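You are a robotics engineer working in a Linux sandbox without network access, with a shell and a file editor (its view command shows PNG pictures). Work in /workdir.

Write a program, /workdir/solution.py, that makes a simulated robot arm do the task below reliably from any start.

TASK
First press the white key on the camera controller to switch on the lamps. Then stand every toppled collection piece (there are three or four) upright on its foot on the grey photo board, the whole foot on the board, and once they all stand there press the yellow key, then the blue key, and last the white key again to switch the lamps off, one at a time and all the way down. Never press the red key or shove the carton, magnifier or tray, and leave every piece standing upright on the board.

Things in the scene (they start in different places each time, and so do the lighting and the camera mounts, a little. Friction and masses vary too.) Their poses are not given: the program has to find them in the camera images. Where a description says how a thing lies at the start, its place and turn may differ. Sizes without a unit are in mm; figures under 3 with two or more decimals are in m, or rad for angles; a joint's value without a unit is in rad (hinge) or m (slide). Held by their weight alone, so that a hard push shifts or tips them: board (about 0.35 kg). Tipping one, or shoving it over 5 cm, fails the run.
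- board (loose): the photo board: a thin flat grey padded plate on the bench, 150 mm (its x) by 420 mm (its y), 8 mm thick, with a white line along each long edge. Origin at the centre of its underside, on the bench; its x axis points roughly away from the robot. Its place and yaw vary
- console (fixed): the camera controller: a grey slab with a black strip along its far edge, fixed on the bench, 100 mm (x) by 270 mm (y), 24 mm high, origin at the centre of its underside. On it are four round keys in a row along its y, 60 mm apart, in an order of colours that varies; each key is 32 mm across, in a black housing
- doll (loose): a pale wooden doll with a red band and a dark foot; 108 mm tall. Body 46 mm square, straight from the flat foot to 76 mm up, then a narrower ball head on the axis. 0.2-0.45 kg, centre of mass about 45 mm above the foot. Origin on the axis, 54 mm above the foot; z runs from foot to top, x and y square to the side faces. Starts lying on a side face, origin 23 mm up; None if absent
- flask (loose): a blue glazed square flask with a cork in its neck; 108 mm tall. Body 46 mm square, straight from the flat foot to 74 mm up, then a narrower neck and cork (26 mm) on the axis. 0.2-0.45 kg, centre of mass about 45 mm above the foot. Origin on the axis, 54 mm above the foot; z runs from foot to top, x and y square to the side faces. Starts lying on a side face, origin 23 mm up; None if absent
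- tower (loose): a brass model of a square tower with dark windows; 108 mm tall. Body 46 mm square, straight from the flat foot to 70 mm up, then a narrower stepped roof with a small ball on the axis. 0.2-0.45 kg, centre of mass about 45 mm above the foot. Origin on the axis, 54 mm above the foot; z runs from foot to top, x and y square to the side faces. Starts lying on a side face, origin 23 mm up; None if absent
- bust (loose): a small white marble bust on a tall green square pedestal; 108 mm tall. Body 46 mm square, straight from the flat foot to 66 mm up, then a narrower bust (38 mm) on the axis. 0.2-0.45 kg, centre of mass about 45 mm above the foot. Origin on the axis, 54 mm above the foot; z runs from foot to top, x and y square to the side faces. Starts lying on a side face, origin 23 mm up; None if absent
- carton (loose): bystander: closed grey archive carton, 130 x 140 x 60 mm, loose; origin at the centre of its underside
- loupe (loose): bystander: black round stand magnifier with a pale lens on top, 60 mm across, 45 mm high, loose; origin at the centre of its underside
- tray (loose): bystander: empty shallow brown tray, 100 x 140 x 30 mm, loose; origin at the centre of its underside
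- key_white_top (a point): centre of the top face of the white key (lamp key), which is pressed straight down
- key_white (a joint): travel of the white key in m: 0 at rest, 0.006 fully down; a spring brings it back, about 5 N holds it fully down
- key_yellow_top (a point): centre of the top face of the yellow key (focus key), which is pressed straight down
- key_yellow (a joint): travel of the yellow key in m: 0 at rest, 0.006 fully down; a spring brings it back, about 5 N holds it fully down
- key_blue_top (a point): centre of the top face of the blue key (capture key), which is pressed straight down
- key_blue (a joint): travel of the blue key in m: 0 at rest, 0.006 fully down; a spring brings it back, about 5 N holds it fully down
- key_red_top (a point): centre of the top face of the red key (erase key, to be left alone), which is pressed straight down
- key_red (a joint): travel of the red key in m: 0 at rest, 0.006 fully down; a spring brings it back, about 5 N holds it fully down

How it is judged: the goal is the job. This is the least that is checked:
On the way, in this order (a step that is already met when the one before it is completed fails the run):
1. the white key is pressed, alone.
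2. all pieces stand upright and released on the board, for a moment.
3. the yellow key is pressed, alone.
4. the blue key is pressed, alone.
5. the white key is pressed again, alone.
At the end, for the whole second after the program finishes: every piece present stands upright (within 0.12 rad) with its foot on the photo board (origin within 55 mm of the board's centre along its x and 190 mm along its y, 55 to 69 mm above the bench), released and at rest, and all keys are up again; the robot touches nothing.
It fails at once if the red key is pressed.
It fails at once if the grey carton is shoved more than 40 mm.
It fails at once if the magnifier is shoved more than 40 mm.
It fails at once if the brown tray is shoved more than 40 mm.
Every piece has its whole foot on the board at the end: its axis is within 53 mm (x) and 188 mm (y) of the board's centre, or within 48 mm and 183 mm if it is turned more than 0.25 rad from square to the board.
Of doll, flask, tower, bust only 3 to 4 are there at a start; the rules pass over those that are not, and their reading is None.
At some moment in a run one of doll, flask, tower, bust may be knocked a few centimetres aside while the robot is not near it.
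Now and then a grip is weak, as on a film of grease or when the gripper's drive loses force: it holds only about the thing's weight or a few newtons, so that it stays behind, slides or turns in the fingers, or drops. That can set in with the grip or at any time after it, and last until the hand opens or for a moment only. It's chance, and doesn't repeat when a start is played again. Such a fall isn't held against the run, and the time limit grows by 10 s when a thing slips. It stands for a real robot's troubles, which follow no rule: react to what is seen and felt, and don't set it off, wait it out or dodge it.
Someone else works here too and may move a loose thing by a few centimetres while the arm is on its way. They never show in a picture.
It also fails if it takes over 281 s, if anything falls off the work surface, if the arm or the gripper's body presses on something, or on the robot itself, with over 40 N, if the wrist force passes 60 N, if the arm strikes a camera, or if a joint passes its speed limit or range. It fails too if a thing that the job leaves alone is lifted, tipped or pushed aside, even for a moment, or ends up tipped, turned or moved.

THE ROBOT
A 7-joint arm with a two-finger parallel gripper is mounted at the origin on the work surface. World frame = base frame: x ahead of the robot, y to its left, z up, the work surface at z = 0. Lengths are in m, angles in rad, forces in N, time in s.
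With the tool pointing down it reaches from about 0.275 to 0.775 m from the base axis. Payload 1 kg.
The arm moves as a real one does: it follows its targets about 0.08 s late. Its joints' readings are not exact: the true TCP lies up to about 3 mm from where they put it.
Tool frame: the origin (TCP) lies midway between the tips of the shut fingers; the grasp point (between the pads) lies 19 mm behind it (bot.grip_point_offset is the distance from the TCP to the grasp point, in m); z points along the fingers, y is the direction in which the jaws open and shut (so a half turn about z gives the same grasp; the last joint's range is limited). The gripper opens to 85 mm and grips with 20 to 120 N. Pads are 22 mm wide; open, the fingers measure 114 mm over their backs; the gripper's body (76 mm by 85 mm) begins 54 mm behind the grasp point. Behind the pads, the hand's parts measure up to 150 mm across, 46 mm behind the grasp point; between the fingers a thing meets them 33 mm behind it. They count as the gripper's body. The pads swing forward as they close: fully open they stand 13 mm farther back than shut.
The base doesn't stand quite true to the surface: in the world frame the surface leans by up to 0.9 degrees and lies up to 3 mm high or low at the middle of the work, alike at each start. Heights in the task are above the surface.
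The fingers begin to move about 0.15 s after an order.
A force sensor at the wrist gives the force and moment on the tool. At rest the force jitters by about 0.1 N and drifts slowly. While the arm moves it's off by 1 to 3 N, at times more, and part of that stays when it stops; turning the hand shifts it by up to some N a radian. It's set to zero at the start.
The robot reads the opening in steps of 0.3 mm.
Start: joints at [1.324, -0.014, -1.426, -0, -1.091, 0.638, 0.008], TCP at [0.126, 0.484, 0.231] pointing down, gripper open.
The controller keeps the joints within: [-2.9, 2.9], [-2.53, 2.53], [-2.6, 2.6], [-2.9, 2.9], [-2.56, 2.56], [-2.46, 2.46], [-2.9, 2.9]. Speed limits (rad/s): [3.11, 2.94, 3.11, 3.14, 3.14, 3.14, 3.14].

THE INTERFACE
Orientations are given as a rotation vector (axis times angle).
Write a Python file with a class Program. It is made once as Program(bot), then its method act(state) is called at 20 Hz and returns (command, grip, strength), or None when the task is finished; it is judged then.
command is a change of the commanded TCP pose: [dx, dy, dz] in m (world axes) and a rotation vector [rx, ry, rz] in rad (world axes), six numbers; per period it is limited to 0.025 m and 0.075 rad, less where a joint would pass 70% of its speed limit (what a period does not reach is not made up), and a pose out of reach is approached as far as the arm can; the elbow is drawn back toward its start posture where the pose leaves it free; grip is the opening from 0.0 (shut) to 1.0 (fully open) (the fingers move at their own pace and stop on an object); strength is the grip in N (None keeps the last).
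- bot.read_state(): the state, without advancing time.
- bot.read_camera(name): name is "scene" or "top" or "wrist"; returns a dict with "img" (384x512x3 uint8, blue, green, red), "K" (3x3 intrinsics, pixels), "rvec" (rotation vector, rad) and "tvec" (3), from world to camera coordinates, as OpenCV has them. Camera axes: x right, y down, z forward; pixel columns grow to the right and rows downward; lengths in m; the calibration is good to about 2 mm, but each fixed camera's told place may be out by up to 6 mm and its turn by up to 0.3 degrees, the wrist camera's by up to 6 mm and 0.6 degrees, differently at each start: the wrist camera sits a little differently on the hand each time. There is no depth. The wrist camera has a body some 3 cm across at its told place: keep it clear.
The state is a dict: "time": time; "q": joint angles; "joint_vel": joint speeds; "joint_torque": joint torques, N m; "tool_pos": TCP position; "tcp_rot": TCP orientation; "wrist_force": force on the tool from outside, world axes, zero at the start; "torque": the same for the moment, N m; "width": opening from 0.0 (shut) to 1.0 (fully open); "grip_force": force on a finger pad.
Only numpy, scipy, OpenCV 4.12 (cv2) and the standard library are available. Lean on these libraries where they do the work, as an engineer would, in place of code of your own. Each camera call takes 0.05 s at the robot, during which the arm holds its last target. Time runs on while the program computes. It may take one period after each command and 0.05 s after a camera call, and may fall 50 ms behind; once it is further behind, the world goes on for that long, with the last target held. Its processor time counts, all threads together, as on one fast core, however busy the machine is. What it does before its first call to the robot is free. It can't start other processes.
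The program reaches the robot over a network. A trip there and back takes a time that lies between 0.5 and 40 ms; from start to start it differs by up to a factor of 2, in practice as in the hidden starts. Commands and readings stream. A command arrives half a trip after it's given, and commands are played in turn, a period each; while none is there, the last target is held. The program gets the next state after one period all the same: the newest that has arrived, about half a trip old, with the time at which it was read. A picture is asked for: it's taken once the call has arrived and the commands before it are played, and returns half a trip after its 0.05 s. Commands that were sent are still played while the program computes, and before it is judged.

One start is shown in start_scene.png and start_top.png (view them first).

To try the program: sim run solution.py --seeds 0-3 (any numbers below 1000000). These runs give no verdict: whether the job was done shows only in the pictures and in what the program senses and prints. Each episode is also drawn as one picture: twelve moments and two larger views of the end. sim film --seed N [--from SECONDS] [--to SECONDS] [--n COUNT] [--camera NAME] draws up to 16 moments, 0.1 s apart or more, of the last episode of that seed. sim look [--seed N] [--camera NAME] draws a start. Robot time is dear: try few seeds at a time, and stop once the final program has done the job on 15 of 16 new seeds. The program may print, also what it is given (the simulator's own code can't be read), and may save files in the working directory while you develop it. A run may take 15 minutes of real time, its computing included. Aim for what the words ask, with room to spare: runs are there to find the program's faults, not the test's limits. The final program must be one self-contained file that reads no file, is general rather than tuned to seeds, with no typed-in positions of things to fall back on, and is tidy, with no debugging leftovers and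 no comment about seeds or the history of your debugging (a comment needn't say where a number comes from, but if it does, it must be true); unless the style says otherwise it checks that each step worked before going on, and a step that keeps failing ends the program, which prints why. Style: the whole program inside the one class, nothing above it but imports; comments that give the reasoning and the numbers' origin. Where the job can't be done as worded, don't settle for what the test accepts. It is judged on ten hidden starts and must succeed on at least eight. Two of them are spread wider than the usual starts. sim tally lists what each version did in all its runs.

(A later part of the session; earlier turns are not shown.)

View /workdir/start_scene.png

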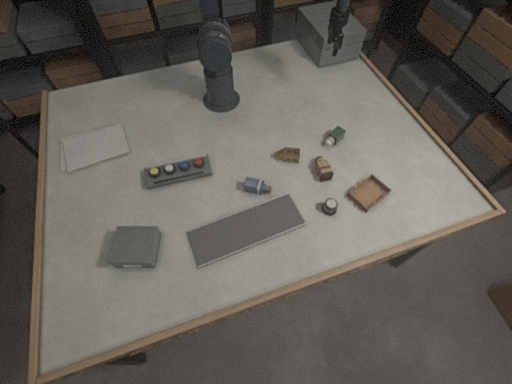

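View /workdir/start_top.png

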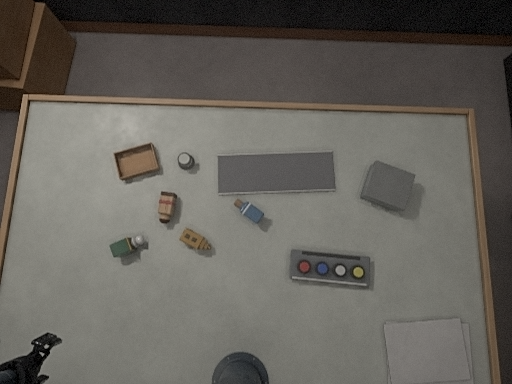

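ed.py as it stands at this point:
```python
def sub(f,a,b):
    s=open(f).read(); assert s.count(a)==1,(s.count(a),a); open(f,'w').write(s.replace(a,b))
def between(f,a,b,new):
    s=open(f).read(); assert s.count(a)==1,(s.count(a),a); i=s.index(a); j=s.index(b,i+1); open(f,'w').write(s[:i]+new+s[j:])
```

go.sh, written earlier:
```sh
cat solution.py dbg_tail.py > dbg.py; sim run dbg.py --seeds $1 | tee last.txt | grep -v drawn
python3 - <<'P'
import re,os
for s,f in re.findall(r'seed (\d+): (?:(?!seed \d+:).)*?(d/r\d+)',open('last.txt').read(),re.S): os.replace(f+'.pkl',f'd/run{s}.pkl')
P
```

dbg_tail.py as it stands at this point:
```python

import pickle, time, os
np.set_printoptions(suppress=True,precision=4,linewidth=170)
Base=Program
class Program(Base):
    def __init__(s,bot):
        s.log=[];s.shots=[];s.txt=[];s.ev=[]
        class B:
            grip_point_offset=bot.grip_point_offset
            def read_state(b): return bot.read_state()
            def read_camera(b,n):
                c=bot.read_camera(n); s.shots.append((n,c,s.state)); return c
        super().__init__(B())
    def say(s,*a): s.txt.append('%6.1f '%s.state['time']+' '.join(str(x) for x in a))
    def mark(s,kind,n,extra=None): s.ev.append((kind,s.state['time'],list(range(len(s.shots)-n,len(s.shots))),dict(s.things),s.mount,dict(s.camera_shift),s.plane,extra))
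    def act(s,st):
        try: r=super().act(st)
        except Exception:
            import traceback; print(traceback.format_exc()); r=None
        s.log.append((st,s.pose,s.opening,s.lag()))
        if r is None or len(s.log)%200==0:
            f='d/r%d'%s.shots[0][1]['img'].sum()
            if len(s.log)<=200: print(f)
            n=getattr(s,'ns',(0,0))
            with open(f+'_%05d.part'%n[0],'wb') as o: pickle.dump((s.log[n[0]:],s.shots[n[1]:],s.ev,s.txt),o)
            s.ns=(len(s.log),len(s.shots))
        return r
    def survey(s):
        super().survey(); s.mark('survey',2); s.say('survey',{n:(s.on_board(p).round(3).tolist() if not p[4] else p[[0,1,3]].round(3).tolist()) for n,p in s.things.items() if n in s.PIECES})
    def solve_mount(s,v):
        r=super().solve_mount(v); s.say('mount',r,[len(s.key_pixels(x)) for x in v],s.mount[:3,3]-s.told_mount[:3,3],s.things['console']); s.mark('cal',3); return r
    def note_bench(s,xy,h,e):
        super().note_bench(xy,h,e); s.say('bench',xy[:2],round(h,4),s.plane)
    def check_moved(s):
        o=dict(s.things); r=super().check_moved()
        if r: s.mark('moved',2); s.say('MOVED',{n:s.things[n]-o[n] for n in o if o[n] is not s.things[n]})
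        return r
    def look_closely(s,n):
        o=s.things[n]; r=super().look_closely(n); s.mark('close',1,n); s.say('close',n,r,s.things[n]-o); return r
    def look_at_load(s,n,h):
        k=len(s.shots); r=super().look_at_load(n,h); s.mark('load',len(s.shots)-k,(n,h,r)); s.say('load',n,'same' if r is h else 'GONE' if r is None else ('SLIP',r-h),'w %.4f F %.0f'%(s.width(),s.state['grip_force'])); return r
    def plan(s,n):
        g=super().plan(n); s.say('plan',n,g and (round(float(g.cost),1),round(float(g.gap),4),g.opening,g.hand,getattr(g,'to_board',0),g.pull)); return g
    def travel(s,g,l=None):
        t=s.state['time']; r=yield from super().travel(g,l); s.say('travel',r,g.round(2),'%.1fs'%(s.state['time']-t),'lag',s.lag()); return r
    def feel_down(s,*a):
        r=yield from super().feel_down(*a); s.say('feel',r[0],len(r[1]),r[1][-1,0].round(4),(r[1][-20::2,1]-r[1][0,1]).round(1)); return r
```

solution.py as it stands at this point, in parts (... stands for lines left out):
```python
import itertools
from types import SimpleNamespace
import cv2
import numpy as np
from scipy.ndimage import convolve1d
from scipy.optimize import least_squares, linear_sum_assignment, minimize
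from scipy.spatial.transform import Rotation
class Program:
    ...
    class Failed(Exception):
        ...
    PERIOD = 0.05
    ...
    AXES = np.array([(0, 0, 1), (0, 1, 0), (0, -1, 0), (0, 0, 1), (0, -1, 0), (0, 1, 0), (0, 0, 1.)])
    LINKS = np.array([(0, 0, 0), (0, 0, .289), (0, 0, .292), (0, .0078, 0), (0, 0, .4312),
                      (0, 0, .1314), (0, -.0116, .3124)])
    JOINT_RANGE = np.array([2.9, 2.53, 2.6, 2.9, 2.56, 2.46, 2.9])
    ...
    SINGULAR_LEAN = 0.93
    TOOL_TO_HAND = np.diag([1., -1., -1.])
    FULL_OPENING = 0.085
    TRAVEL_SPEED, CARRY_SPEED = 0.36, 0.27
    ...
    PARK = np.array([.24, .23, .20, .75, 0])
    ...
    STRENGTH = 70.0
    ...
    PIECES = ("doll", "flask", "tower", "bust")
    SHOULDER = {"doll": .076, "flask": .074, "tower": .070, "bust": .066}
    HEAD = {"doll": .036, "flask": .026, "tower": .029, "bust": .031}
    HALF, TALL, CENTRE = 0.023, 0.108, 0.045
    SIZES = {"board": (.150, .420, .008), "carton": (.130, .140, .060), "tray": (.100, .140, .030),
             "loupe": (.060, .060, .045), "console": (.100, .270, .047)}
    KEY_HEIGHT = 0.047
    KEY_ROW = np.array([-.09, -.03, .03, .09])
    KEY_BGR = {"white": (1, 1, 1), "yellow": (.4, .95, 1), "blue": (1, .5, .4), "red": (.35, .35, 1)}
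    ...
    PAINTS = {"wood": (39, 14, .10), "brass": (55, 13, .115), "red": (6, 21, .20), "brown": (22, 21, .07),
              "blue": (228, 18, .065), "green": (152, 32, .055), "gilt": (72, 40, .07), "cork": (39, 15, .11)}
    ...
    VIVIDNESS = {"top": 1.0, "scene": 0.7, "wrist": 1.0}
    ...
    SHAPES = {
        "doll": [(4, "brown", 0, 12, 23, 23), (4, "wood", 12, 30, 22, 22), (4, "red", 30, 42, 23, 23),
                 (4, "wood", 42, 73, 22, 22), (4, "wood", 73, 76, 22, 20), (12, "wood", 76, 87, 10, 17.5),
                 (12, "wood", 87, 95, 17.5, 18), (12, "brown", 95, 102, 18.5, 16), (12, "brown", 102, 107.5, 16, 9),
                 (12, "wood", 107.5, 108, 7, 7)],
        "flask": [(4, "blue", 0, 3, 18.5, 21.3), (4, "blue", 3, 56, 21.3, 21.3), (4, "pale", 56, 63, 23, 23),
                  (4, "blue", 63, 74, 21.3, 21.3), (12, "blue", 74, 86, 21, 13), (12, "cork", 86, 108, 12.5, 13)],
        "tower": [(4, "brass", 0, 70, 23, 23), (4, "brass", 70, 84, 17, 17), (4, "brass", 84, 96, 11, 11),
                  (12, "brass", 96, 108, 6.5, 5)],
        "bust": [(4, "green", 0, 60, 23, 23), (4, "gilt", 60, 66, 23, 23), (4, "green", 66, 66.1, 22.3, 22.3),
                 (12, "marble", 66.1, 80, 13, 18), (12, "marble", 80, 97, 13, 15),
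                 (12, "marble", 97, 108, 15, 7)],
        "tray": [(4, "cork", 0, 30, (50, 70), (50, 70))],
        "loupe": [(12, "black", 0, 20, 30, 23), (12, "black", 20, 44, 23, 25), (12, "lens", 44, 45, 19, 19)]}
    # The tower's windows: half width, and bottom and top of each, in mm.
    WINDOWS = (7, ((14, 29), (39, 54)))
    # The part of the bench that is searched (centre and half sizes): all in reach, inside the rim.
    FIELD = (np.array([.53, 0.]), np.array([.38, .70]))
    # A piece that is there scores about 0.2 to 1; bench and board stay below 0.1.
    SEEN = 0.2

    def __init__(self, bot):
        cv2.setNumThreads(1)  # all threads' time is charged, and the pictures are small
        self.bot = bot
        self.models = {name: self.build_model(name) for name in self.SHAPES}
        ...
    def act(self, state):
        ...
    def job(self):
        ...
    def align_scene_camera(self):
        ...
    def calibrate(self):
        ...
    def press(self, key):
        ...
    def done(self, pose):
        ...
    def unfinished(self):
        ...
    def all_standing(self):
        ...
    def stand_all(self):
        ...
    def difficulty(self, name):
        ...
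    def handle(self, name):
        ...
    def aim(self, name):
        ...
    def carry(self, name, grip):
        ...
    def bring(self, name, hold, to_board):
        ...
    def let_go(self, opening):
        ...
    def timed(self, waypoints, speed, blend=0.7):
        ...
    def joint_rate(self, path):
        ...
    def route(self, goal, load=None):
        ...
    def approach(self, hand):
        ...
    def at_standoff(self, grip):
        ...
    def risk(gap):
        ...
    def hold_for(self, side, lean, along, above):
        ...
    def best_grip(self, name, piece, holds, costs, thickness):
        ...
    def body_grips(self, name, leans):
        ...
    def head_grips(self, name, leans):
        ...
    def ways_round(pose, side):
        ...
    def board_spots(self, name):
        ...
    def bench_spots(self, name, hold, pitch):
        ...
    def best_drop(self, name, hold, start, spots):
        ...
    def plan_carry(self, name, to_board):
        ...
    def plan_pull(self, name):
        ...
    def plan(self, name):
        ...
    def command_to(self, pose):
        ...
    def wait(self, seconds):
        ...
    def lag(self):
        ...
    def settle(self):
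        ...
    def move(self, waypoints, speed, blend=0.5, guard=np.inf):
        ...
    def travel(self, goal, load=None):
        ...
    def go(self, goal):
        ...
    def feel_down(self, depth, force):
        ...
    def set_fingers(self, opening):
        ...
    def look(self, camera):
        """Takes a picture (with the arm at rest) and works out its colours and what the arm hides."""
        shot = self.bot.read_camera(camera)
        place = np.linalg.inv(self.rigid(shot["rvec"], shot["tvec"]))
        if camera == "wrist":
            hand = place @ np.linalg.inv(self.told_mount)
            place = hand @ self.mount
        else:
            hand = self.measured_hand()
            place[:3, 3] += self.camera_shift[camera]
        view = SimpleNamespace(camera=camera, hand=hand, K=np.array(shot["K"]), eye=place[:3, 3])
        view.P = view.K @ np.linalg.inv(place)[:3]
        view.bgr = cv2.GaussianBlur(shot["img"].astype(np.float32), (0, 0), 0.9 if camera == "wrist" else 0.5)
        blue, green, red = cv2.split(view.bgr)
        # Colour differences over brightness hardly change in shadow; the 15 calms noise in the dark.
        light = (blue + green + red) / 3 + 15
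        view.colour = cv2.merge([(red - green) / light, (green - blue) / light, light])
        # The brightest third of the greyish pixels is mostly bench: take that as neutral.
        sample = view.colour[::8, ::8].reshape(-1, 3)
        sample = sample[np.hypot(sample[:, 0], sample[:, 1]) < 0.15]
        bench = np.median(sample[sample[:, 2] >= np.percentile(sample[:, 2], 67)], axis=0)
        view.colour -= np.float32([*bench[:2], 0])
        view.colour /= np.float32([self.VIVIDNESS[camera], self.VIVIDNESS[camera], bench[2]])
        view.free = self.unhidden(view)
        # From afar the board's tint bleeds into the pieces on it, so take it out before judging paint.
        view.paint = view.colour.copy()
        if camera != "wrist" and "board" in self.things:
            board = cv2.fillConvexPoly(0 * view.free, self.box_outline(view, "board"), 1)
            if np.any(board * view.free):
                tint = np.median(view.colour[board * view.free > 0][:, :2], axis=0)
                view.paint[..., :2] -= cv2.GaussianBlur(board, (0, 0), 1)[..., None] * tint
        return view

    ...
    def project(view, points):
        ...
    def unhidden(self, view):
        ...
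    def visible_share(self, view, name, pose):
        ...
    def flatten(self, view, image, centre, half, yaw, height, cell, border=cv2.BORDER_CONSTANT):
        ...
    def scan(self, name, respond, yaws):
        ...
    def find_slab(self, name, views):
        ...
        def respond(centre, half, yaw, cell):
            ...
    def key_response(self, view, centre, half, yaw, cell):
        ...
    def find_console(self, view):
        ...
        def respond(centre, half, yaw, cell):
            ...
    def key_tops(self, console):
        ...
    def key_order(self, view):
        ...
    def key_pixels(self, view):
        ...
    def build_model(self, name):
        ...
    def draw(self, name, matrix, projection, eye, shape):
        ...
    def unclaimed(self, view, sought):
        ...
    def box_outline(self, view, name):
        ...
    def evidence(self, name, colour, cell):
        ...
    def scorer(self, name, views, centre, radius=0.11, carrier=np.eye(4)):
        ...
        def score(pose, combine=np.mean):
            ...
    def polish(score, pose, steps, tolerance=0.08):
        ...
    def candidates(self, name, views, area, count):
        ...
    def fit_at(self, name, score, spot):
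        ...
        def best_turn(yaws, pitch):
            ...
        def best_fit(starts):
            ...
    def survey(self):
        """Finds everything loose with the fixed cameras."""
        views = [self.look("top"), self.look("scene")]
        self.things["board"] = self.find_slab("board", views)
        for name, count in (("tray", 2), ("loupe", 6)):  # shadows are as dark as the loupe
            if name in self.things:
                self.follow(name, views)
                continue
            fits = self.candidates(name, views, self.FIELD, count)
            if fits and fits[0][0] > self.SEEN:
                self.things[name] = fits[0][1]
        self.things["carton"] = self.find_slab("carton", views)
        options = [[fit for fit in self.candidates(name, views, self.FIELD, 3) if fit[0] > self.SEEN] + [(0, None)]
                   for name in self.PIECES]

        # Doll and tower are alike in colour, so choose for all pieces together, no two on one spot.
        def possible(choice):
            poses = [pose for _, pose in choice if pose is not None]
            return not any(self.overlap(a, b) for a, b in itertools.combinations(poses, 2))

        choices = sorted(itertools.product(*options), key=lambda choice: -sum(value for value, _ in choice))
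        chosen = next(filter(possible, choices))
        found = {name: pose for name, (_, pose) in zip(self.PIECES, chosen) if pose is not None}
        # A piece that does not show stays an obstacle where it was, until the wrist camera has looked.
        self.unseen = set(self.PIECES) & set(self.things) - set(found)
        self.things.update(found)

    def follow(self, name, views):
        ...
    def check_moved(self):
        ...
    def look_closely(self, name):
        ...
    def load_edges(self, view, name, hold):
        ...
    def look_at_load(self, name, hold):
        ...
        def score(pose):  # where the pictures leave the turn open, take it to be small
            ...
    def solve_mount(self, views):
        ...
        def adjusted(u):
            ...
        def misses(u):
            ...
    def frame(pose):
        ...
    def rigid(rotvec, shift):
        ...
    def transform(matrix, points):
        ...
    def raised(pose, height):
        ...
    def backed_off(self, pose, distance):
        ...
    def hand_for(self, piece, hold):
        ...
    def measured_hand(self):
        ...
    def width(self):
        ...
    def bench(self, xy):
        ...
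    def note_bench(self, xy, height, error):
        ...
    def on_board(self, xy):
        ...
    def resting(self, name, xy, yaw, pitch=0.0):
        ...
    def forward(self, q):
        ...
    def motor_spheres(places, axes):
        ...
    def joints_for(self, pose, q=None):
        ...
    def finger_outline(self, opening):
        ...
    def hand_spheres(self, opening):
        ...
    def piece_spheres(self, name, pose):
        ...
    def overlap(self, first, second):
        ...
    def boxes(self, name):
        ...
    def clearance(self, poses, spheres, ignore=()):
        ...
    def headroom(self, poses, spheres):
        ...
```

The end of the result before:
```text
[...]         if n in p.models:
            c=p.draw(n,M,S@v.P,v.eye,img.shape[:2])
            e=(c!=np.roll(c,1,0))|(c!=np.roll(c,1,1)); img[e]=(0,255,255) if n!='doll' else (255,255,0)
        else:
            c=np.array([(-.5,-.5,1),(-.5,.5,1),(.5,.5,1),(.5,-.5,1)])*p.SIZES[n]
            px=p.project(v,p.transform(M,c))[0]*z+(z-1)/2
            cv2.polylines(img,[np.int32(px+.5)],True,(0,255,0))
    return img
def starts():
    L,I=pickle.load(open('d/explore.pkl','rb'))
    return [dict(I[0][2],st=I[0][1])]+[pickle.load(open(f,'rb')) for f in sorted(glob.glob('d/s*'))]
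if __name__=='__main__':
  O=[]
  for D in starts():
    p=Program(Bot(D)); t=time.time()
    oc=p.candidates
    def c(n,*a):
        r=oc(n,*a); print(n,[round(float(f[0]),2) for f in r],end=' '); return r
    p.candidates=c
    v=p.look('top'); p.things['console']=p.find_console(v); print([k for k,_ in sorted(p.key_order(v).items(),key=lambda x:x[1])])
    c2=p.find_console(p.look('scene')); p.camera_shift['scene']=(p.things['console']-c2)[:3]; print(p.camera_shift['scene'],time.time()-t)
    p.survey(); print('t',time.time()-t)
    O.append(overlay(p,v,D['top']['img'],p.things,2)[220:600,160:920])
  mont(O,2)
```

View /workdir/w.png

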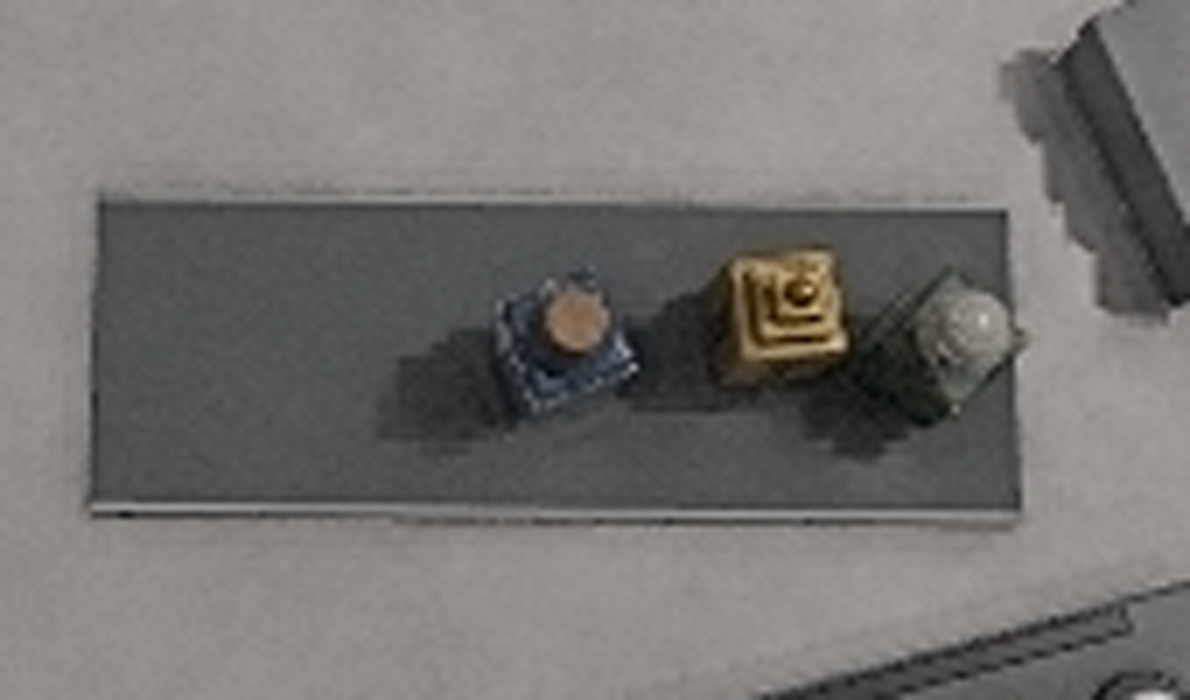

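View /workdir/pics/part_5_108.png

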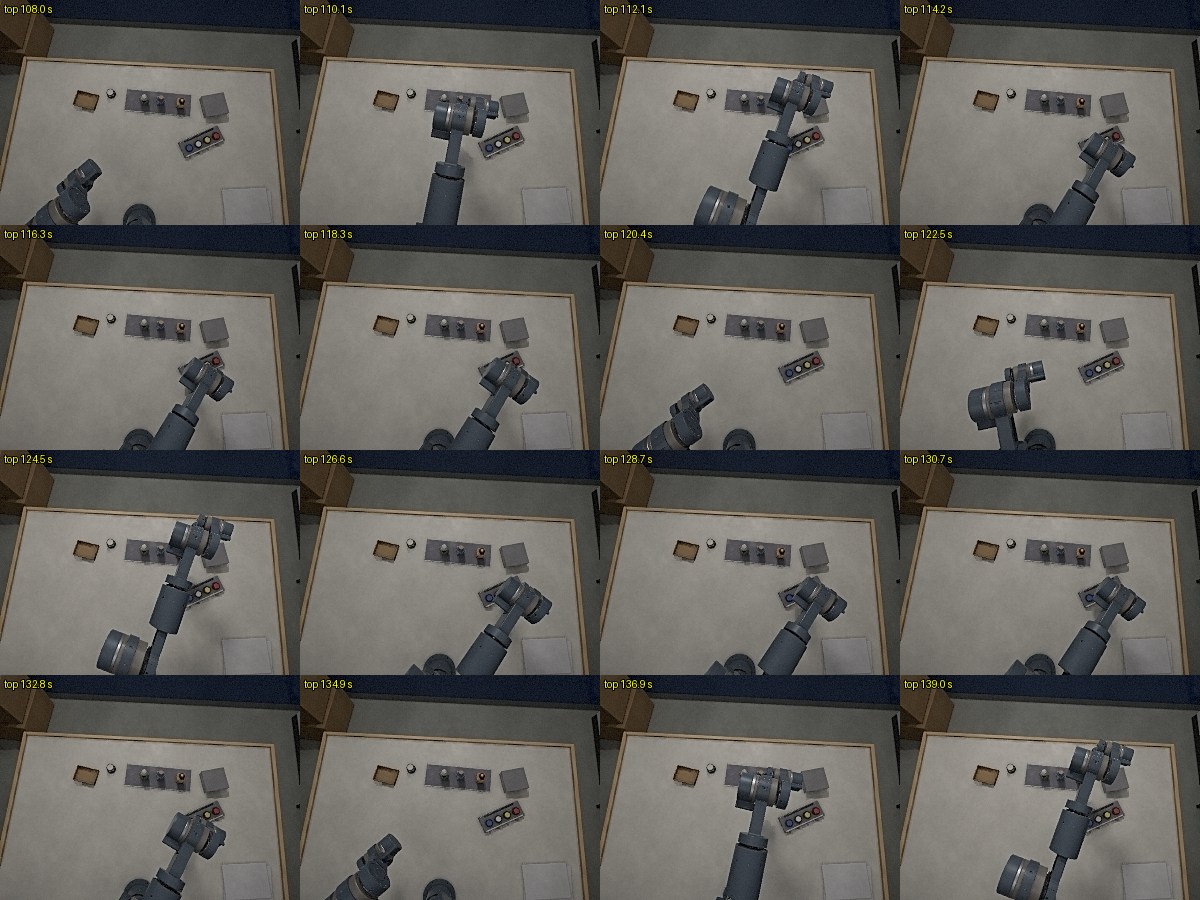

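```bash
cd /workdir && sed -i "s/s.say('close',n,r,s.things\[n\]-o)/s.say('close',n,r,s.things.get(n,o)-o)/" dbg_tail.py && bash go.sh 108; python3 rv.py 108 | grep -E "survey|close|MOVED|load" | cut -c1-200; cat rv.py; ls d/run*
```

```text
seed 108: ran (139.5 s, 12.32 s of it while the program computed)
  peaks (forces smoothed over 0.04 s; joint_speed as a share of its limit): {'wrist_N': 18.24, 'joint_speed': 0.52}; upsets: ['doll was moved 27 mm at 22.3 s', 'flask knocked at 66.9 s']
  printed:
    d/r62451036
    Done at 138 s: 4 pieces stand on the board.
1 run
   0.1 survey {'doll': [0.54, 0.315, 4.053], 'flask': [0.466, 0.004, 1.557], 'bust': [0.349, 0.23, 6.135]}
  19.9 survey {'doll': [0.543, 0.315, 4.022], 'flask': [0.468, 0.005, 7.859], 'bust': [0.348, 0.231, 6.158]}
  23.7 MOVED {'doll': array([-0.0149, -0.0218,  0.    ,  6.264 ,  0.    ])}
  23.7 close doll True [-0.0004  0.0014 -0.      0.0183  0.    ]
  28.7 load doll same w 0.0452 F 72
  32.0 load doll same w 0.0452 F 72
  34.2 load doll same w 0.0452 F 73
  39.3 survey {'flask': [0.467, 0.005, 7.835], 'bust': [0.349, 0.231, 6.168], 'doll': [0.001, -0.135], 'tower': [-0.007, -0.134]}
  42.9 close doll True [-0.0022 -0.0002 -0.     -1.5767  0.    ]
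  46.3 survey {'flask': [0.467, 0.005, 7.843], 'bust': [0.349, 0.231, 6.166], 'doll': [-0.002, -0.135], 'tower': [-0.007, -0.135]}
  49.4 close flask True [ 0.0025 -0.0035  0.      0.0027  0.    ]
  54.5 load flask same w 0.0452 F 72
  60.1 load flask same w 0.0452 F 72
  63.6 load flask same w 0.0452 F 73
  68.8 survey {'bust': [0.349, 0.231, 6.166], 'doll': [-0.001, -0.135], 'tower': [-0.006, -0.134], 'flask': [0.001, -0.045]}
  71.9 MOVED {'flask': array([ 0.0112,  0.0344, -0.0001,  1.809 ,  0.    ])}
  71.9 close flask True [-0.0061  0.0001 -0.     -0.2593  0.    ]
  74.9 survey {'bust': [0.349, 0.231, 6.169], 'doll': [-0.003, -0.136], 'tower': [-0.007, -0.134], 'flask': [0.002, -0.011]}
  77.7 close bust True [-0.0019 -0.0023  0.      0.004   0.    ]
  82.6 load bust same w 0.0449 F 72
  85.5 load bust same w 0.0449 F 72
  88.7 load bust same w 0.0449 F 73
  94.0 survey {'doll': [-0.002, -0.136], 'tower': [-0.006, -0.134], 'flask': [0.002, -0.011], 'bust': [0.001, 0.075]}
  97.2 close doll True [ 0.0002  0.0006 -0.0004  0.0073  0.    ]
 104.1 survey {'doll': [-0.002, -0.135], 'tower': [-0.008, -0.136], 'flask': [0.003, -0.011], 'bust': [-0.001, 0.074]}
 107.4 survey {'doll': [-0.001, -0.135], 'tower': [-0.007, -0.136], 'flask': [0.004, -0.011], 'bust': [0.0, 0.074]}
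 110.7 close doll True [ 0.0001  0.0001 -0.     -0.0075  0.    ]
 117.7 survey {'doll': [-0.002, -0.135], 'tower': [-0.008, -0.134], 'flask': [0.001, -0.011], 'bust': [-0.001, 0.074]}
 120.7 survey {'doll': [-0.001, -0.135], 'tower': [-0.007, -0.134], 'flask': [0.003, -0.01], 'bust': [0.0, 0.074]}
 124.1 close doll True [0. 0. 0. 0. 0.]
 131.2 survey {'doll': [-0.002, -0.135], 'tower': [-0.008, -0.134], 'flask': [0.002, -0.013], 'bust': [-0.001, 0.074]}
 134.4 survey {'doll': [-0.001, -0.135], 'tower': [-0.007, -0.134], 'flask': [0.004, -0.012], 'bust': [0.001, 0.073]}
 137.7 close doll True [ 0.0001 -0.     -0.      0.0053  0.    ]
from off import *
import sys
def load(seed):
    L,S=[],[]
    with open(f'd/run{seed}.pkl','rb') as f:
        while True:
            try: l,s,E,T=pickle.load(f)
            except Exception: break
            L+=l;S+=s
    b=Bot({'st':S[0][2],'wrist':S[0][1]});p=Program(b)
    def view(e,i):
        p.things,p.mount,p.camera_shift,p.plane=dict(e[3]),*e[4:7];n,c,p.state=S[i];b.D[n]=c;return p.look(n)
    return L,S,E,T,p,view
if __name__=='__main__':
    L,S,E,T,p,view=load(sys.argv[1]);t0,t1=map(float,sys.argv[2:4]) if len(sys.argv)>2 else (0,999)
    print('\n'.join(t for t in T if t0<=float(t[:6])<=t1));O=[]
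    for e in E:
        if not t0<=e[1]<=t1: continue
        for i in e[2][:1]:
            v=view(e,i);th=p.things
            if e[0]=='load': th={} if e[7][2] is None else {e[7][0]:v.hand@p.frame(e[7][2])}
            im=overlay(p,v,S[i][1]['img'],th) if v.camera=='wrist' else overlay(p,v,S[i][1]['img'],th,1.5)[110:494,110:622].copy()
            cv2.putText(im,'%s %.1f'%e[:2],(5,22),0,.8,(255,255,255),2);O.append(cv2.resize(im,(384,288),interpolation=cv2.INTER_AREA))
    mont(O[:35],5)
d/run1.pkl
d/run108.pkl
d/run12.pkl
d/run2.pkl
d/run20.pkl
d/run21.pkl
d/run30.pkl
d/run31.pkl
d/run32.pkl
d/run33.pkl
d/run34.pkl
d/run35.pkl
```

```bash
cd /workdir && cat > q1.py <<'EOF'
from rv import *
O=[]
for seed in (108,12,2,20,21,30,31,32,33,34,35):
    L,S,E,T,p,view=load(seed)
    sv=[e for e in E if e[0]=='survey']
    for e in (sv[1],sv[-1]):
        vs=[view(e,i) for i in e[2]]
        for real in ('doll','tower'):
            if real not in p.things or (seed==108 and real=='tower'): continue
            pose=p.things[real]; out=[]
            for n in ('doll','tower'):
                sc=p.scorer(n,vs,pose); f=p.fit_at(n,sc,pose)
                out.append((n,round((sc(f)+sc(f,max))/2,2),[round(sc(f,lambda t:t[k]),2) for k in (0,1)],'L' if f[4] else 'S'))
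            print(seed,real,'L' if pose[4] else 'S',out)
            if not pose[4]:
                ims=[]
                for v in vs:
                    px=p.project(v,pose[:3])[0]; ims.append(cv2.resize(cv2.getRectSubPix(v.bgr,(36,36),px.tolist()),None,fx=5,fy=5,interpolation=cv2.INTER_NEAREST).astype(np.uint8))
                im=np.hstack(ims); cv2.putText(im,str(seed),(2,15),0,.5,(0,255,255),1); O.append(im)
    for e in E:
        if e[0]=='close' and e[7] in('doll','tower'):
            v=view(e,e[2][0]); pose=p.things[e[7]]
            print('   close',e[7],'L' if pose[4] else 'S',[(n,round((sc:=p.scorer(n,[v],pose))(p.fit_at(n,sc,pose)),2)) for n in ('doll','tower')])
mont(O,4,'w.png')
EOF
python3 q1.py
```

View /workdir/w.png

```text
108 doll L [('doll', 0.98, [0.93, 1.0], 'L'), ('tower', -0.08, [-0.06, -0.16], 'L')]
108 doll S [('doll', 0.01, [0.02, -0.02], 'S'), ('tower', 0.34, [0.24, 0.38], 'S')]
   close doll L [('doll', 0.89), ('tower', 0.08)]
   close doll S [('doll', 0.43), ('tower', -0.14)]
   close doll S [('doll', 0.42), ('tower', -0.15)]
   close doll S [('doll', 0.42), ('tower', -0.15)]
   close doll S [('doll', 0.42), ('tower', -0.15)]
   close doll S [('doll', 0.42), ('tower', -0.15)]
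12 doll L [('doll', 1.11, [1.17, 0.94], 'L'), ('tower', -0.57, [-0.5, -0.78], 'S')]
12 tower L [('doll', 0.35, [-0.07, 0.49], 'L'), ('tower', 0.99, [1.15, 0.5], 'L')]
12 doll S [('doll', 0.42, [-0.0, 0.56], 'S'), ('tower', -0.1, [0.0, -0.39], 'S')]
12 tower S [('doll', 0.26, [-0.01, 0.36], 'S'), ('tower', 0.44, [0.17, 0.53], 'S')]
   close doll L [('doll', 1.08), ('tower', -0.42)]
   close doll S [('doll', 0.86), ('tower', 0.0)]
   close tower L [('doll', 0.0), ('tower', 0.87)]
   close tower L [('doll', 0.01), ('tower', 0.72)]
   close tower S [('doll', -0.01), ('tower', 0.46)]
2 doll L [('doll', 1.04, [0.94, 1.08], 'L'), ('tower', -0.11, [-0.0, -0.43], 'S')]
2 tower L [('doll', 0.85, [0.42, 1.0], 'L'), ('tower', 1.15, [1.06, 1.18], 'L')]
2 doll S [('doll', 0.5, [0.38, 0.53], 'S'), ('tower', -0.07, [-0.03, -0.19], 'S')]
2 tower S [('doll', -0.05, [-0.25, 0.02], 'S'), ('tower', 0.62, [0.6, 0.63], 'S')]
   close tower L [('doll', -0.56), ('tower', 0.87)]
   close doll L [('doll', 0.91), ('tower', 0.06)]
20 doll L [('doll', 0.97, [1.02, 0.81], 'L'), ('tower', -0.37, [-0.27, -0.66], 'S')]
20 doll S [('doll', 0.4, [0.4, 0.41], 'S'), ('tower', 0.1, [0.03, 0.12], 'S')]
   close doll L [('doll', 0.75), ('tower', 0.0)]
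   close doll L [('doll', 1.0), ('tower', -0.34)]
   close doll L [('doll', 0.8), ('tower', 0.01)]
21 doll L [('doll', 0.76, [0.77, 0.7], 'L'), ('tower', -0.59, [-0.53, -0.76], 'S')]
21 tower L [('doll', 0.06, [-0.3, 0.18], 'L'), ('tower', 1.12, [1.08, 1.14], 'L')]
21 doll S [('doll', 0.5, [0.29, 0.57], 'S'), ('tower', -0.38, [-0.36, -0.43], 'S')]
21 tower S [('doll', 0.36, [0.27, 0.39], 'L'), ('tower', 0.66, [0.46, 0.72], 'S')]
   close doll L [('doll', 0.96), ('tower', 0.0)]
   close doll L [('doll', 1.01), ('tower', 0.0)]
   close tower L [('doll', -0.34), ('tower', 0.74)]
30 doll L [('doll', 0.86, [0.88, 0.79], 'L'), ('tower', -0.1, [-0.03, -0.34], 'S')]
30 tower L [('doll', -0.63, [-0.58, -0.78], 'S'), ('tower', 1.07, [0.95, 1.11], 'L')]
30 doll S [('doll', 0.49, [0.4, 0.52], 'S'), ('tower', -0.12, [-0.11, -0.13], 'S')]
30 tower S [('doll', 0.43, [0.43, 0.42], 'L'), ('tower', 0.66, [0.55, 0.7], 'S')]
   close tower L [('doll', 0.0), ('tower', 0.68)]
   close doll L [('doll', 0.5), ('tower', 0.07)]
   close doll L [('doll', 0.4), ('tower', 0.05)]
31 doll L [('doll', 0.86, [0.89, 0.77], 'L'), ('tower', -0.02, [0.09, -0.35], 'S')]
31 doll S [('doll', 0.25, [0.24, 0.25], 'S'), ('tower', 0.07, [0.09, 0.01], 'S')]
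   close doll L [('doll', 0.62), ('tower', 0.02)]
32 doll L [('doll', 0.82, [0.84, 0.77], 'L'), ('tower', -0.02, [0.09, -0.33], 'S')]
32 tower L [('doll', 0.0, [0.0, 0.0], 'L'), ('tower', 0.92, [0.95, 0.83], 'L')]
32 doll S [('doll', 0.35, [0.22, 0.4], 'S'), ('tower', 0.1, [0.12, 0.04], 'S')]
32 tower S [('doll', 0.0, [0.0, 0.0], 'L'), ('tower', 0.71, [0.57, 0.76], 'S')]
   close doll L [('doll', 0.59), ('tower', 0.12)]
   close tower L [('doll', 0.0), ('tower', 0.74)]
   close doll L [('doll', 0.61), ('tower', 0.12)]
   close doll L [('doll', 0.6), ('tower', -0.17)]
   close doll L [('doll', 0.58), ('tower', 0.12)]
   close doll L [('doll', 0.62), ('tower', 0.13)]
   close doll L [('doll', 0.63), ('tower', -0.17)]
   close doll L [('doll', 0.59), ('tower', 0.12)]
33 doll L [('doll', 0.86, [0.95, 0.6], 'L'), ('tower', -0.45, [-0.36, -0.71], 'S')]
33 tower L [('doll', 0.15, [-0.32, 0.31], 'L'), ('tower', 0.92, [0.94, 0.86], 'L')]
33 doll S [('doll', 0.46, [0.44, 0.46], 'S'), ('tower', 0.32, [0.12, 0.39], 'L')]
33 tower S [('doll', 0.38, [0.39, 0.35], 'L'), ('tower', 0.49, [0.16, 0.6], 'S')]
   close tower L [('doll', 0.0), ('tower', 0.75)]
   close doll L [('doll', 0.79), ('tower', 0.0)]
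   close doll S [('doll', 0.42), ('tower', 0.0)]
34 tower L [('doll', 0.36, [0.18, 0.43], 'L'), ('tower', 0.83, [0.92, 0.55], 'L')]
34 tower S [('doll', 0.19, [0.04, 0.24], 'S'), ('tower', 0.47, [0.43, 0.48], 'S')]
   close tower L [('doll', -0.29), ('tower', 0.87)]
35 doll L [('doll', 0.75, [0.76, 0.69], 'L'), ('tower', -0.22, [-0.11, -0.54], 'S')]
35 tower L [('doll', -0.41, [-0.37, -0.52], 'S'), ('tower', 1.01, [0.8, 1.08], 'L')]
35 doll S [('doll', 0.5, [0.22, 0.59], 'S'), ('tower', -0.32, [-0.36, -0.3], 'S')]
35 tower S [('doll', 0.0, [0.0, 0.0], 'L'), ('tower', 0.64, [0.41, 0.72], 'S')]
   close tower L [('doll', 0.0), ('tower', 0.75)]
   close doll L [('doll', 0.95), ('tower', 0.07)]
```

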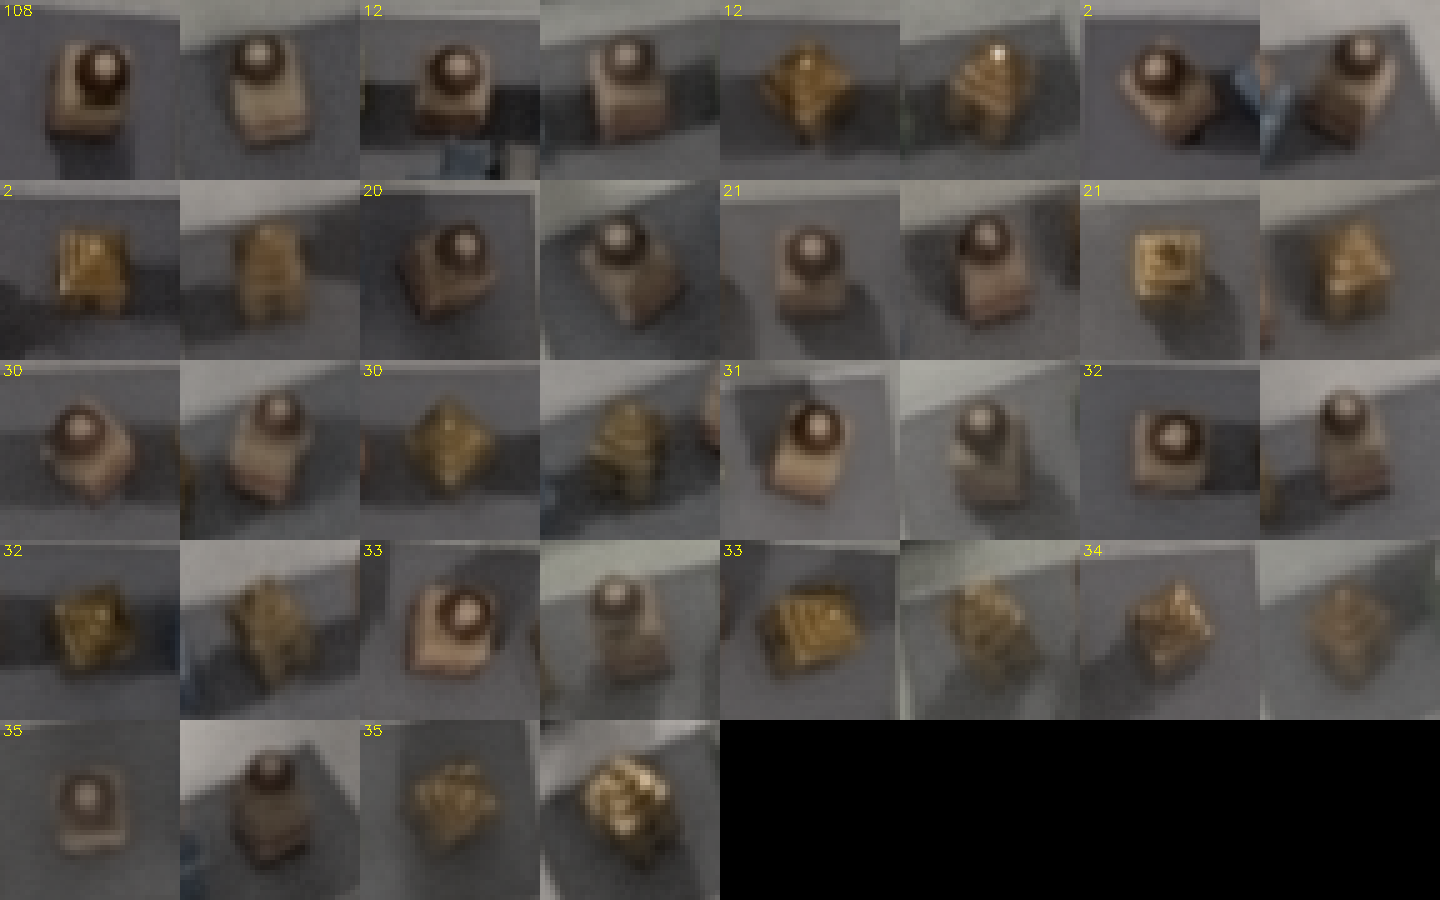

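```bash
cd /workdir && cat > q2.py <<'EOF'
from rv import *
def repaint(p,v,mode):
    board = cv2.fillConvexPoly(0 * v.free, p.box_outline(v, "board"), 1)
    tint = np.median(v.colour[board * v.free > 0][:, :2], axis=0)
    d=np.linalg.norm(v.colour[...,:2]-tint,axis=2)
    w=mode[1] if mode[0]=='k' else np.clip(1-d/mode[1],0,1)
    v.paint=v.colour.copy(); v.paint[...,:2]-=(cv2.GaussianBlur(board,(0,0),1)*w)[...,None]*tint
    return tint
modes=[('k',1),('k',.5),('k',0),('d',.2),('d',.35),('d',.5),('d',.8)]
R={}
for seed in (108,12,2,20,21,30,31,32,33,34,35):
    L,S,E,T,p,view=load(seed)
    sv=[e for e in E if e[0]=='survey']
    for m in modes:
        e=sv[-1]; vs=[view(e,i) for i in e[2]]
        t=[repaint(p,v,m) for v in vs]
        if m==modes[0]: print(seed,t)
        for real in p.PIECES:
            if real not in p.things or (seed==108 and real=='tower'): continue
            pose=p.things[real]
            for n in ([real] if real in('flask','bust') else ('doll','tower')):
                sc=p.scorer(n,vs,pose); f=p.fit_at(n,sc,pose)
                R.setdefault((real,n),{}).setdefault(m,[]).append('%5.2f%s'%((sc(f)+sc(f,max))/2,'L' if f[4] else ' '))
        e=sv[1]; vs=[view(e,i) for i in e[2]]; [repaint(p,v,m) for v in vs]
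        for n in ('flask','bust'):
            c=p.candidates(n,vs,(p.things['board'],np.array([.08,.2])),2)
            R.setdefault(('empty',n),{}).setdefault(m,[]).append('%5.2f '%(c[0][0] if c else -1))
for k in sorted(R):
    print(k)
    for m in modes: print('  %-12s'%str(m),' '.join(R[k][m]))
EOF
python3 q2.py
```

```text
108 [array([-0.0019, -0.0825], dtype=float32), array([-0.0019, -0.0967], dtype=float32)]
12 [array([ 0.011 , -0.0253], dtype=float32), array([ 0.0121, -0.0325], dtype=float32)]
2 [array([ 0.0017, -0.0284], dtype=float32), array([ 0.0008, -0.0256], dtype=float32)]
20 [array([-0.0135, -0.0792], dtype=float32), array([-0.0148, -0.0969], dtype=float32)]
21 [array([ 0.0051, -0.0413], dtype=float32), array([ 0.0027, -0.056 ], dtype=float32)]
30 [array([-0.0133, -0.0308], dtype=float32), array([-0.0215, -0.0413], dtype=float32)]
31 [array([ 0.0057, -0.0375], dtype=float32), array([ 0.005 , -0.0382], dtype=float32)]
32 [array([-0.0114, -0.0469], dtype=float32), array([-0.016 , -0.0523], dtype=float32)]
33 [array([ 0.0096, -0.0619], dtype=float32), array([ 0.0097, -0.0569], dtype=float32)]
34 [array([ 0.0008, -0.0333], dtype=float32), array([-0.004 , -0.0403], dtype=float32)]
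35 [array([-0.0109, -0.0147], dtype=float32), array([-0.0174, -0.0208], dtype=float32)]
('bust', 'bust')
  ('k', 1)      0.26   0.19   0.24   0.27   0.10   0.20   0.18   0.19 
  ('k', 0.5)    0.30   0.17   0.24   0.17   0.06   0.18   0.13   0.24 
  ('k', 0)      0.21   0.15   0.22   0.06   0.00L  0.06   0.07   0.26 
  ('d', 0.2)    0.36   0.18   0.25   0.17   0.08   0.22   0.15   0.23 
  ('d', 0.35)   0.33   0.19   0.24   0.25   0.09   0.22   0.17   0.22 
  ('d', 0.5)    0.30   0.19   0.25   0.26   0.09   0.22   0.17   0.21 
  ('d', 0.8)    0.28   0.19   0.25   0.27   0.10   0.21   0.18   0.20 
('doll', 'doll')
  ('k', 1)      0.01   0.42   0.50   0.40   0.50   0.49   0.25   0.35   0.46   0.50 
  ('k', 0.5)    0.36   0.42   0.53   0.49   0.49   0.51   0.38   0.44   0.48   0.47 
  ('k', 0)      0.44   0.37   0.54   0.36   0.34   0.53   0.41   0.44   0.37   0.44 
  ('d', 0.2)    0.49   0.40   0.56   0.44   0.41   0.54   0.42   0.48   0.42   0.47 
  ('d', 0.35)   0.50   0.43   0.56   0.55   0.50   0.54   0.41   0.49   0.50   0.49 
  ('d', 0.5)    0.41   0.44   0.54   0.53   0.52   0.53   0.37   0.46   0.50   0.49 
  ('d', 0.8)    0.26   0.43   0.53   0.50   0.52   0.51   0.33   0.43   0.49   0.49 
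('doll', 'tower')
  ('k', 1)      0.34  -0.10  -0.07   0.10  -0.38  -0.12   0.07   0.10   0.32L -0.32 
  ('k', 0.5)   -0.01  -0.13  -0.23  -0.41   0.00L -0.23  -0.17  -0.14   0.00L -0.35 
  ('k', 0)     -0.41  -0.14  -0.38  -0.59  -0.54  -0.35  -0.36  -0.38   0.00L -0.39 
  ('d', 0.2)   -0.40  -0.14  -0.40  -0.59  -0.55  -0.32  -0.34  -0.34   0.00  -0.38 
  ('d', 0.35)  -0.19  -0.14  -0.27  -0.50  -0.53  -0.25  -0.21  -0.19   0.00L -0.36 
  ('d', 0.5)   -0.03  -0.13  -0.21  -0.39  -0.51  -0.21  -0.13  -0.11   0.00L -0.35 
  ('d', 0.8)    0.12  -0.12  -0.15  -0.24  -0.46  -0.18  -0.05  -0.02   0.00L -0.34 
('empty', 'bust')
  ('k', 1)     -1.00  -1.00  -1.00  -1.00  -1.00  -1.00  -1.00  -1.00  -1.00  -1.00  -1.00 
  ('k', 0.5)   -1.00  -1.00  -1.00  -1.00  -1.00  -1.00  -1.00  -1.00  -1.00  -1.00  -1.00 
  ('k', 0)     -1.00  -1.00  -1.00  -1.00  -1.00  -1.00  -1.00  -1.00  -1.00  -1.00  -1.00 
  ('d', 0.2)   -1.00  -1.00  -1.00  -1.00  -1.00  -1.00  -1.00  -1.00  -1.00  -1.00  -1.00 
  ('d', 0.35)  -1.00  -1.00  -1.00  -1.00  -1.00  -1.00  -1.00  -1.00  -1.00  -1.00  -1.00 
  ('d', 0.5)   -1.00  -1.00  -1.00  -1.00  -1.00  -1.00  -1.00  -1.00  -1.00  -1.00  -1.00 
  ('d', 0.8)   -1.00  -1.00  -1.00  -1.00  -1.00  -1.00  -1.00  -1.00  -1.00  -1.00  -1.00 
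('empty', 'flask')
  ('k', 1)     -1.00   0.76  -1.00  -1.00  -1.00  -1.00  -1.00  -1.00  -1.00  -1.00  -1.00 
  ('k', 0.5)   -1.00   0.76  -1.00  -1.00  -1.00  -1.00  -1.00  -1.00  -1.00  -1.00  -1.00 
  ('k', 0)     -1.00   0.76  -1.00  -1.00  -1.00  -0.06  -1.00  -1.00  -1.00  -1.00  -1.00 
  ('d', 0.2)   -1.00   0.76  -1.00  -1.00  -1.00  -1.00  -1.00  -1.00  -1.00  -1.00  -1.00 
  ('d', 0.35)  -1.00   0.76  -1.00  -1.00  -1.00  -1.00  -1.00  -1.00  -1.00  -1.00  -1.00 
  ('d', 0.5)   -1.00   0.75  -1.00  -1.00  -1.00  -1.00  -1.00  -1.00  -1.00  -1.00  -1.00 
  ('d', 0.8)   -1.00   0.75  -1.00  -1.00  -1.00  -1.00  -1.00  -1.00  -1.00  -1.00  -1.00 
('flask', 'flask')
  ('k', 1)      0.09   0.24   0.38   0.31   0.30   0.34   0.23   0.44   0.26   0.31 
  ('k', 0.5)    0.44   0.15   0.43   0.31   0.22   0.37   0.11   0.46   0.25   0.33 
  ('k', 0)      0.34   0.05   0.42   0.12   0.05   0.37  -0.13   0.41   0.14   0.34 
  ('d', 0.2)    0.41   0.12   0.43   0.20   0.15   0.34   0.09   0.44   0.23   0.32 
  ('d', 0.35)   0.39   0.17   0.42   0.28   0.23   0.35   0.18   0.45   0.25   0.31 
  ('d', 0.5)    0.37   0.19   0.41   0.33   0.26   0.36   0.20   0.45   0.25   0.32 
  ('d', 0.8)    0.30   0.21   0.40   0.35   0.28   0.35   0.21   0.45   0.26   0.31 
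('tower', 'doll')
  ('k', 1)      0.26  -0.05   0.36L  0.43L  0.00L  0.38L  0.19   0.00L
  ('k', 0.5)    0.35   0.09   0.21   0.42L  0.31L  0.22   0.29   0.00L
  ('k', 0)      0.39   0.20   0.34   0.38L -0.23   0.29   0.32   0.00L
  ('d', 0.2)    0.40   0.19   0.34   0.41L -0.25   0.31   0.32   0.00L
  ('d', 0.35)   0.37   0.16   0.29   0.42L  0.00L  0.27   0.31   0.00L
  ('d', 0.5)    0.35   0.12   0.25   0.43L  0.31L  0.23   0.28   0.00L
  ('d', 0.8)    0.32   0.05   0.16   0.43L  0.31L  0.16   0.26   0.00L
('tower', 'tower')
  ('k', 1)      0.44   0.62   0.66   0.66   0.71   0.49   0.47   0.64 
  ('k', 0.5)    0.22   0.57   0.50   0.63   0.66   0.27   0.26   0.63 
  ('k', 0)      0.07   0.51   0.24   0.57   0.59   0.04  -0.02   0.60 
  ('d', 0.2)    0.08   0.52   0.31   0.60   0.63   0.05   0.05   0.61 
  ('d', 0.35)   0.11   0.56   0.41   0.63   0.67   0.14   0.23   0.63 
  ('d', 0.5)    0.16   0.59   0.51   0.64   0.68   0.33   0.32   0.63 
  ('d', 0.8)    0.29   0.60   0.60   0.65   0.70   0.43   0.38   0.64
```

```bash
cd /workdir && cp solution.py v12.py && cat > e10.py <<'EOF'
from ed import *
f='solution.py'
sub(f,'''so take it out before judging paint.
''','''so take it out before judging paint.
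        # The more a pixel's colour differs from the board's, the less of the tint it holds.
''')
sub(f,'''                view.paint[..., :2] -= cv2.GaussianBlur(board, (0, 0), 1)[..., None] * tint
''','''                apart = cv2.magnitude(*cv2.split(view.colour[..., :2] - tint))
                share = cv2.GaussianBlur(board, (0, 0), 1) * np.maximum(0, 1 - apart / .8)
                view.paint[..., :2] -= share[..., None] * tint
''')
sub(f,'''        options = [[fit for fit in self.candidates(name, views, self.FIELD, 3) if fit[0] > self.SEEN] + [(0, None)]
                   for name in self.PIECES]

        # Doll and tower are alike in colour, so choose for all pieces together, no two on one spot.
        def possible(choice):
            poses = [pose for _, pose in choice if pose is not None]
            return not any(self.overlap(a, b) for a, b in itertools.combinations(poses, 2))
''','''        options = [[fit for fit in self.candidates(name, views, self.FIELD, 3) if fit[0] > self.SEEN] + [(0, None)]
                   for name in self.PIECES]
        settled = [self.things[name] for name in self.gripped & set(self.things)]

        # Doll and tower are alike in colour, so choose for all pieces together: no two on one spot,
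        # and none that has never been held where a held one was left.
        def possible(choice):
            poses = {name: pose for name, (_, pose) in zip(self.PIECES, choice) if pose is not None}
            untouched = [poses[name] for name in set(poses) - self.gripped]
            pairs = [*itertools.combinations(poses.values(), 2), *itertools.product(untouched, settled)]
            return not any(self.overlap(a, b) for a, b in pairs)
''')
sub(f,"# A piece that is there scores about 0.2 to 1; bench and board stay below 0.1.","# Bench and board score below 0.1, a lying piece about 0.3 to 1. A standing one can be as faint\n    # as 0.1 from afar and then relies on the credit it gets in `candidates`.")
EOF
python3 e10.py; cat > q3.py <<'EOF'
from rv import *
import time
for seed in (108,12,2,20,21,30,31,32,33,34,35):
    L,S,E,T,p,view=load(seed); g=set(); n=0
    for e in E:
        if e[0]=='load': g.add(e[7][0])
        if e[0]!='survey' or e[1]<1: continue
        [view(e,i) for i in e[2]]
        if seed==108: p.things.pop('tower',None)
        p.gripped=set(g); old=dict(p.things); t=time.time(); p.survey(); n+=1
        ch={k:(v-old[k]).round(3) if k in old else 'NEW' for k,v in p.things.items() if k not in old or np.abs(v-old[k])[[0,1,4]].max()>.005}
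        if ch or p.unseen: print(seed,round(e[1]),ch,p.unseen)
    print(seed,n,'surveys',round(time.time()-t,2))
EOF
python3 q3.py; awk 'length>120{print FNR": "length}' solution.py
```

```text
108 69 {'flask': array([ 0.003,  0.033, -0.   ,  1.698,  0.   ])} set()
108 12 surveys 0.59
12 9 surveys 0.57
2 8 surveys 0.5
20 7 surveys 0.54
21 7 surveys 0.45
30 8 surveys 0.48
31 7 surveys 0.47
32 9 surveys 0.5
33 8 surveys 0.43
34 7 surveys 0.43
35 8 surveys 0.58
```

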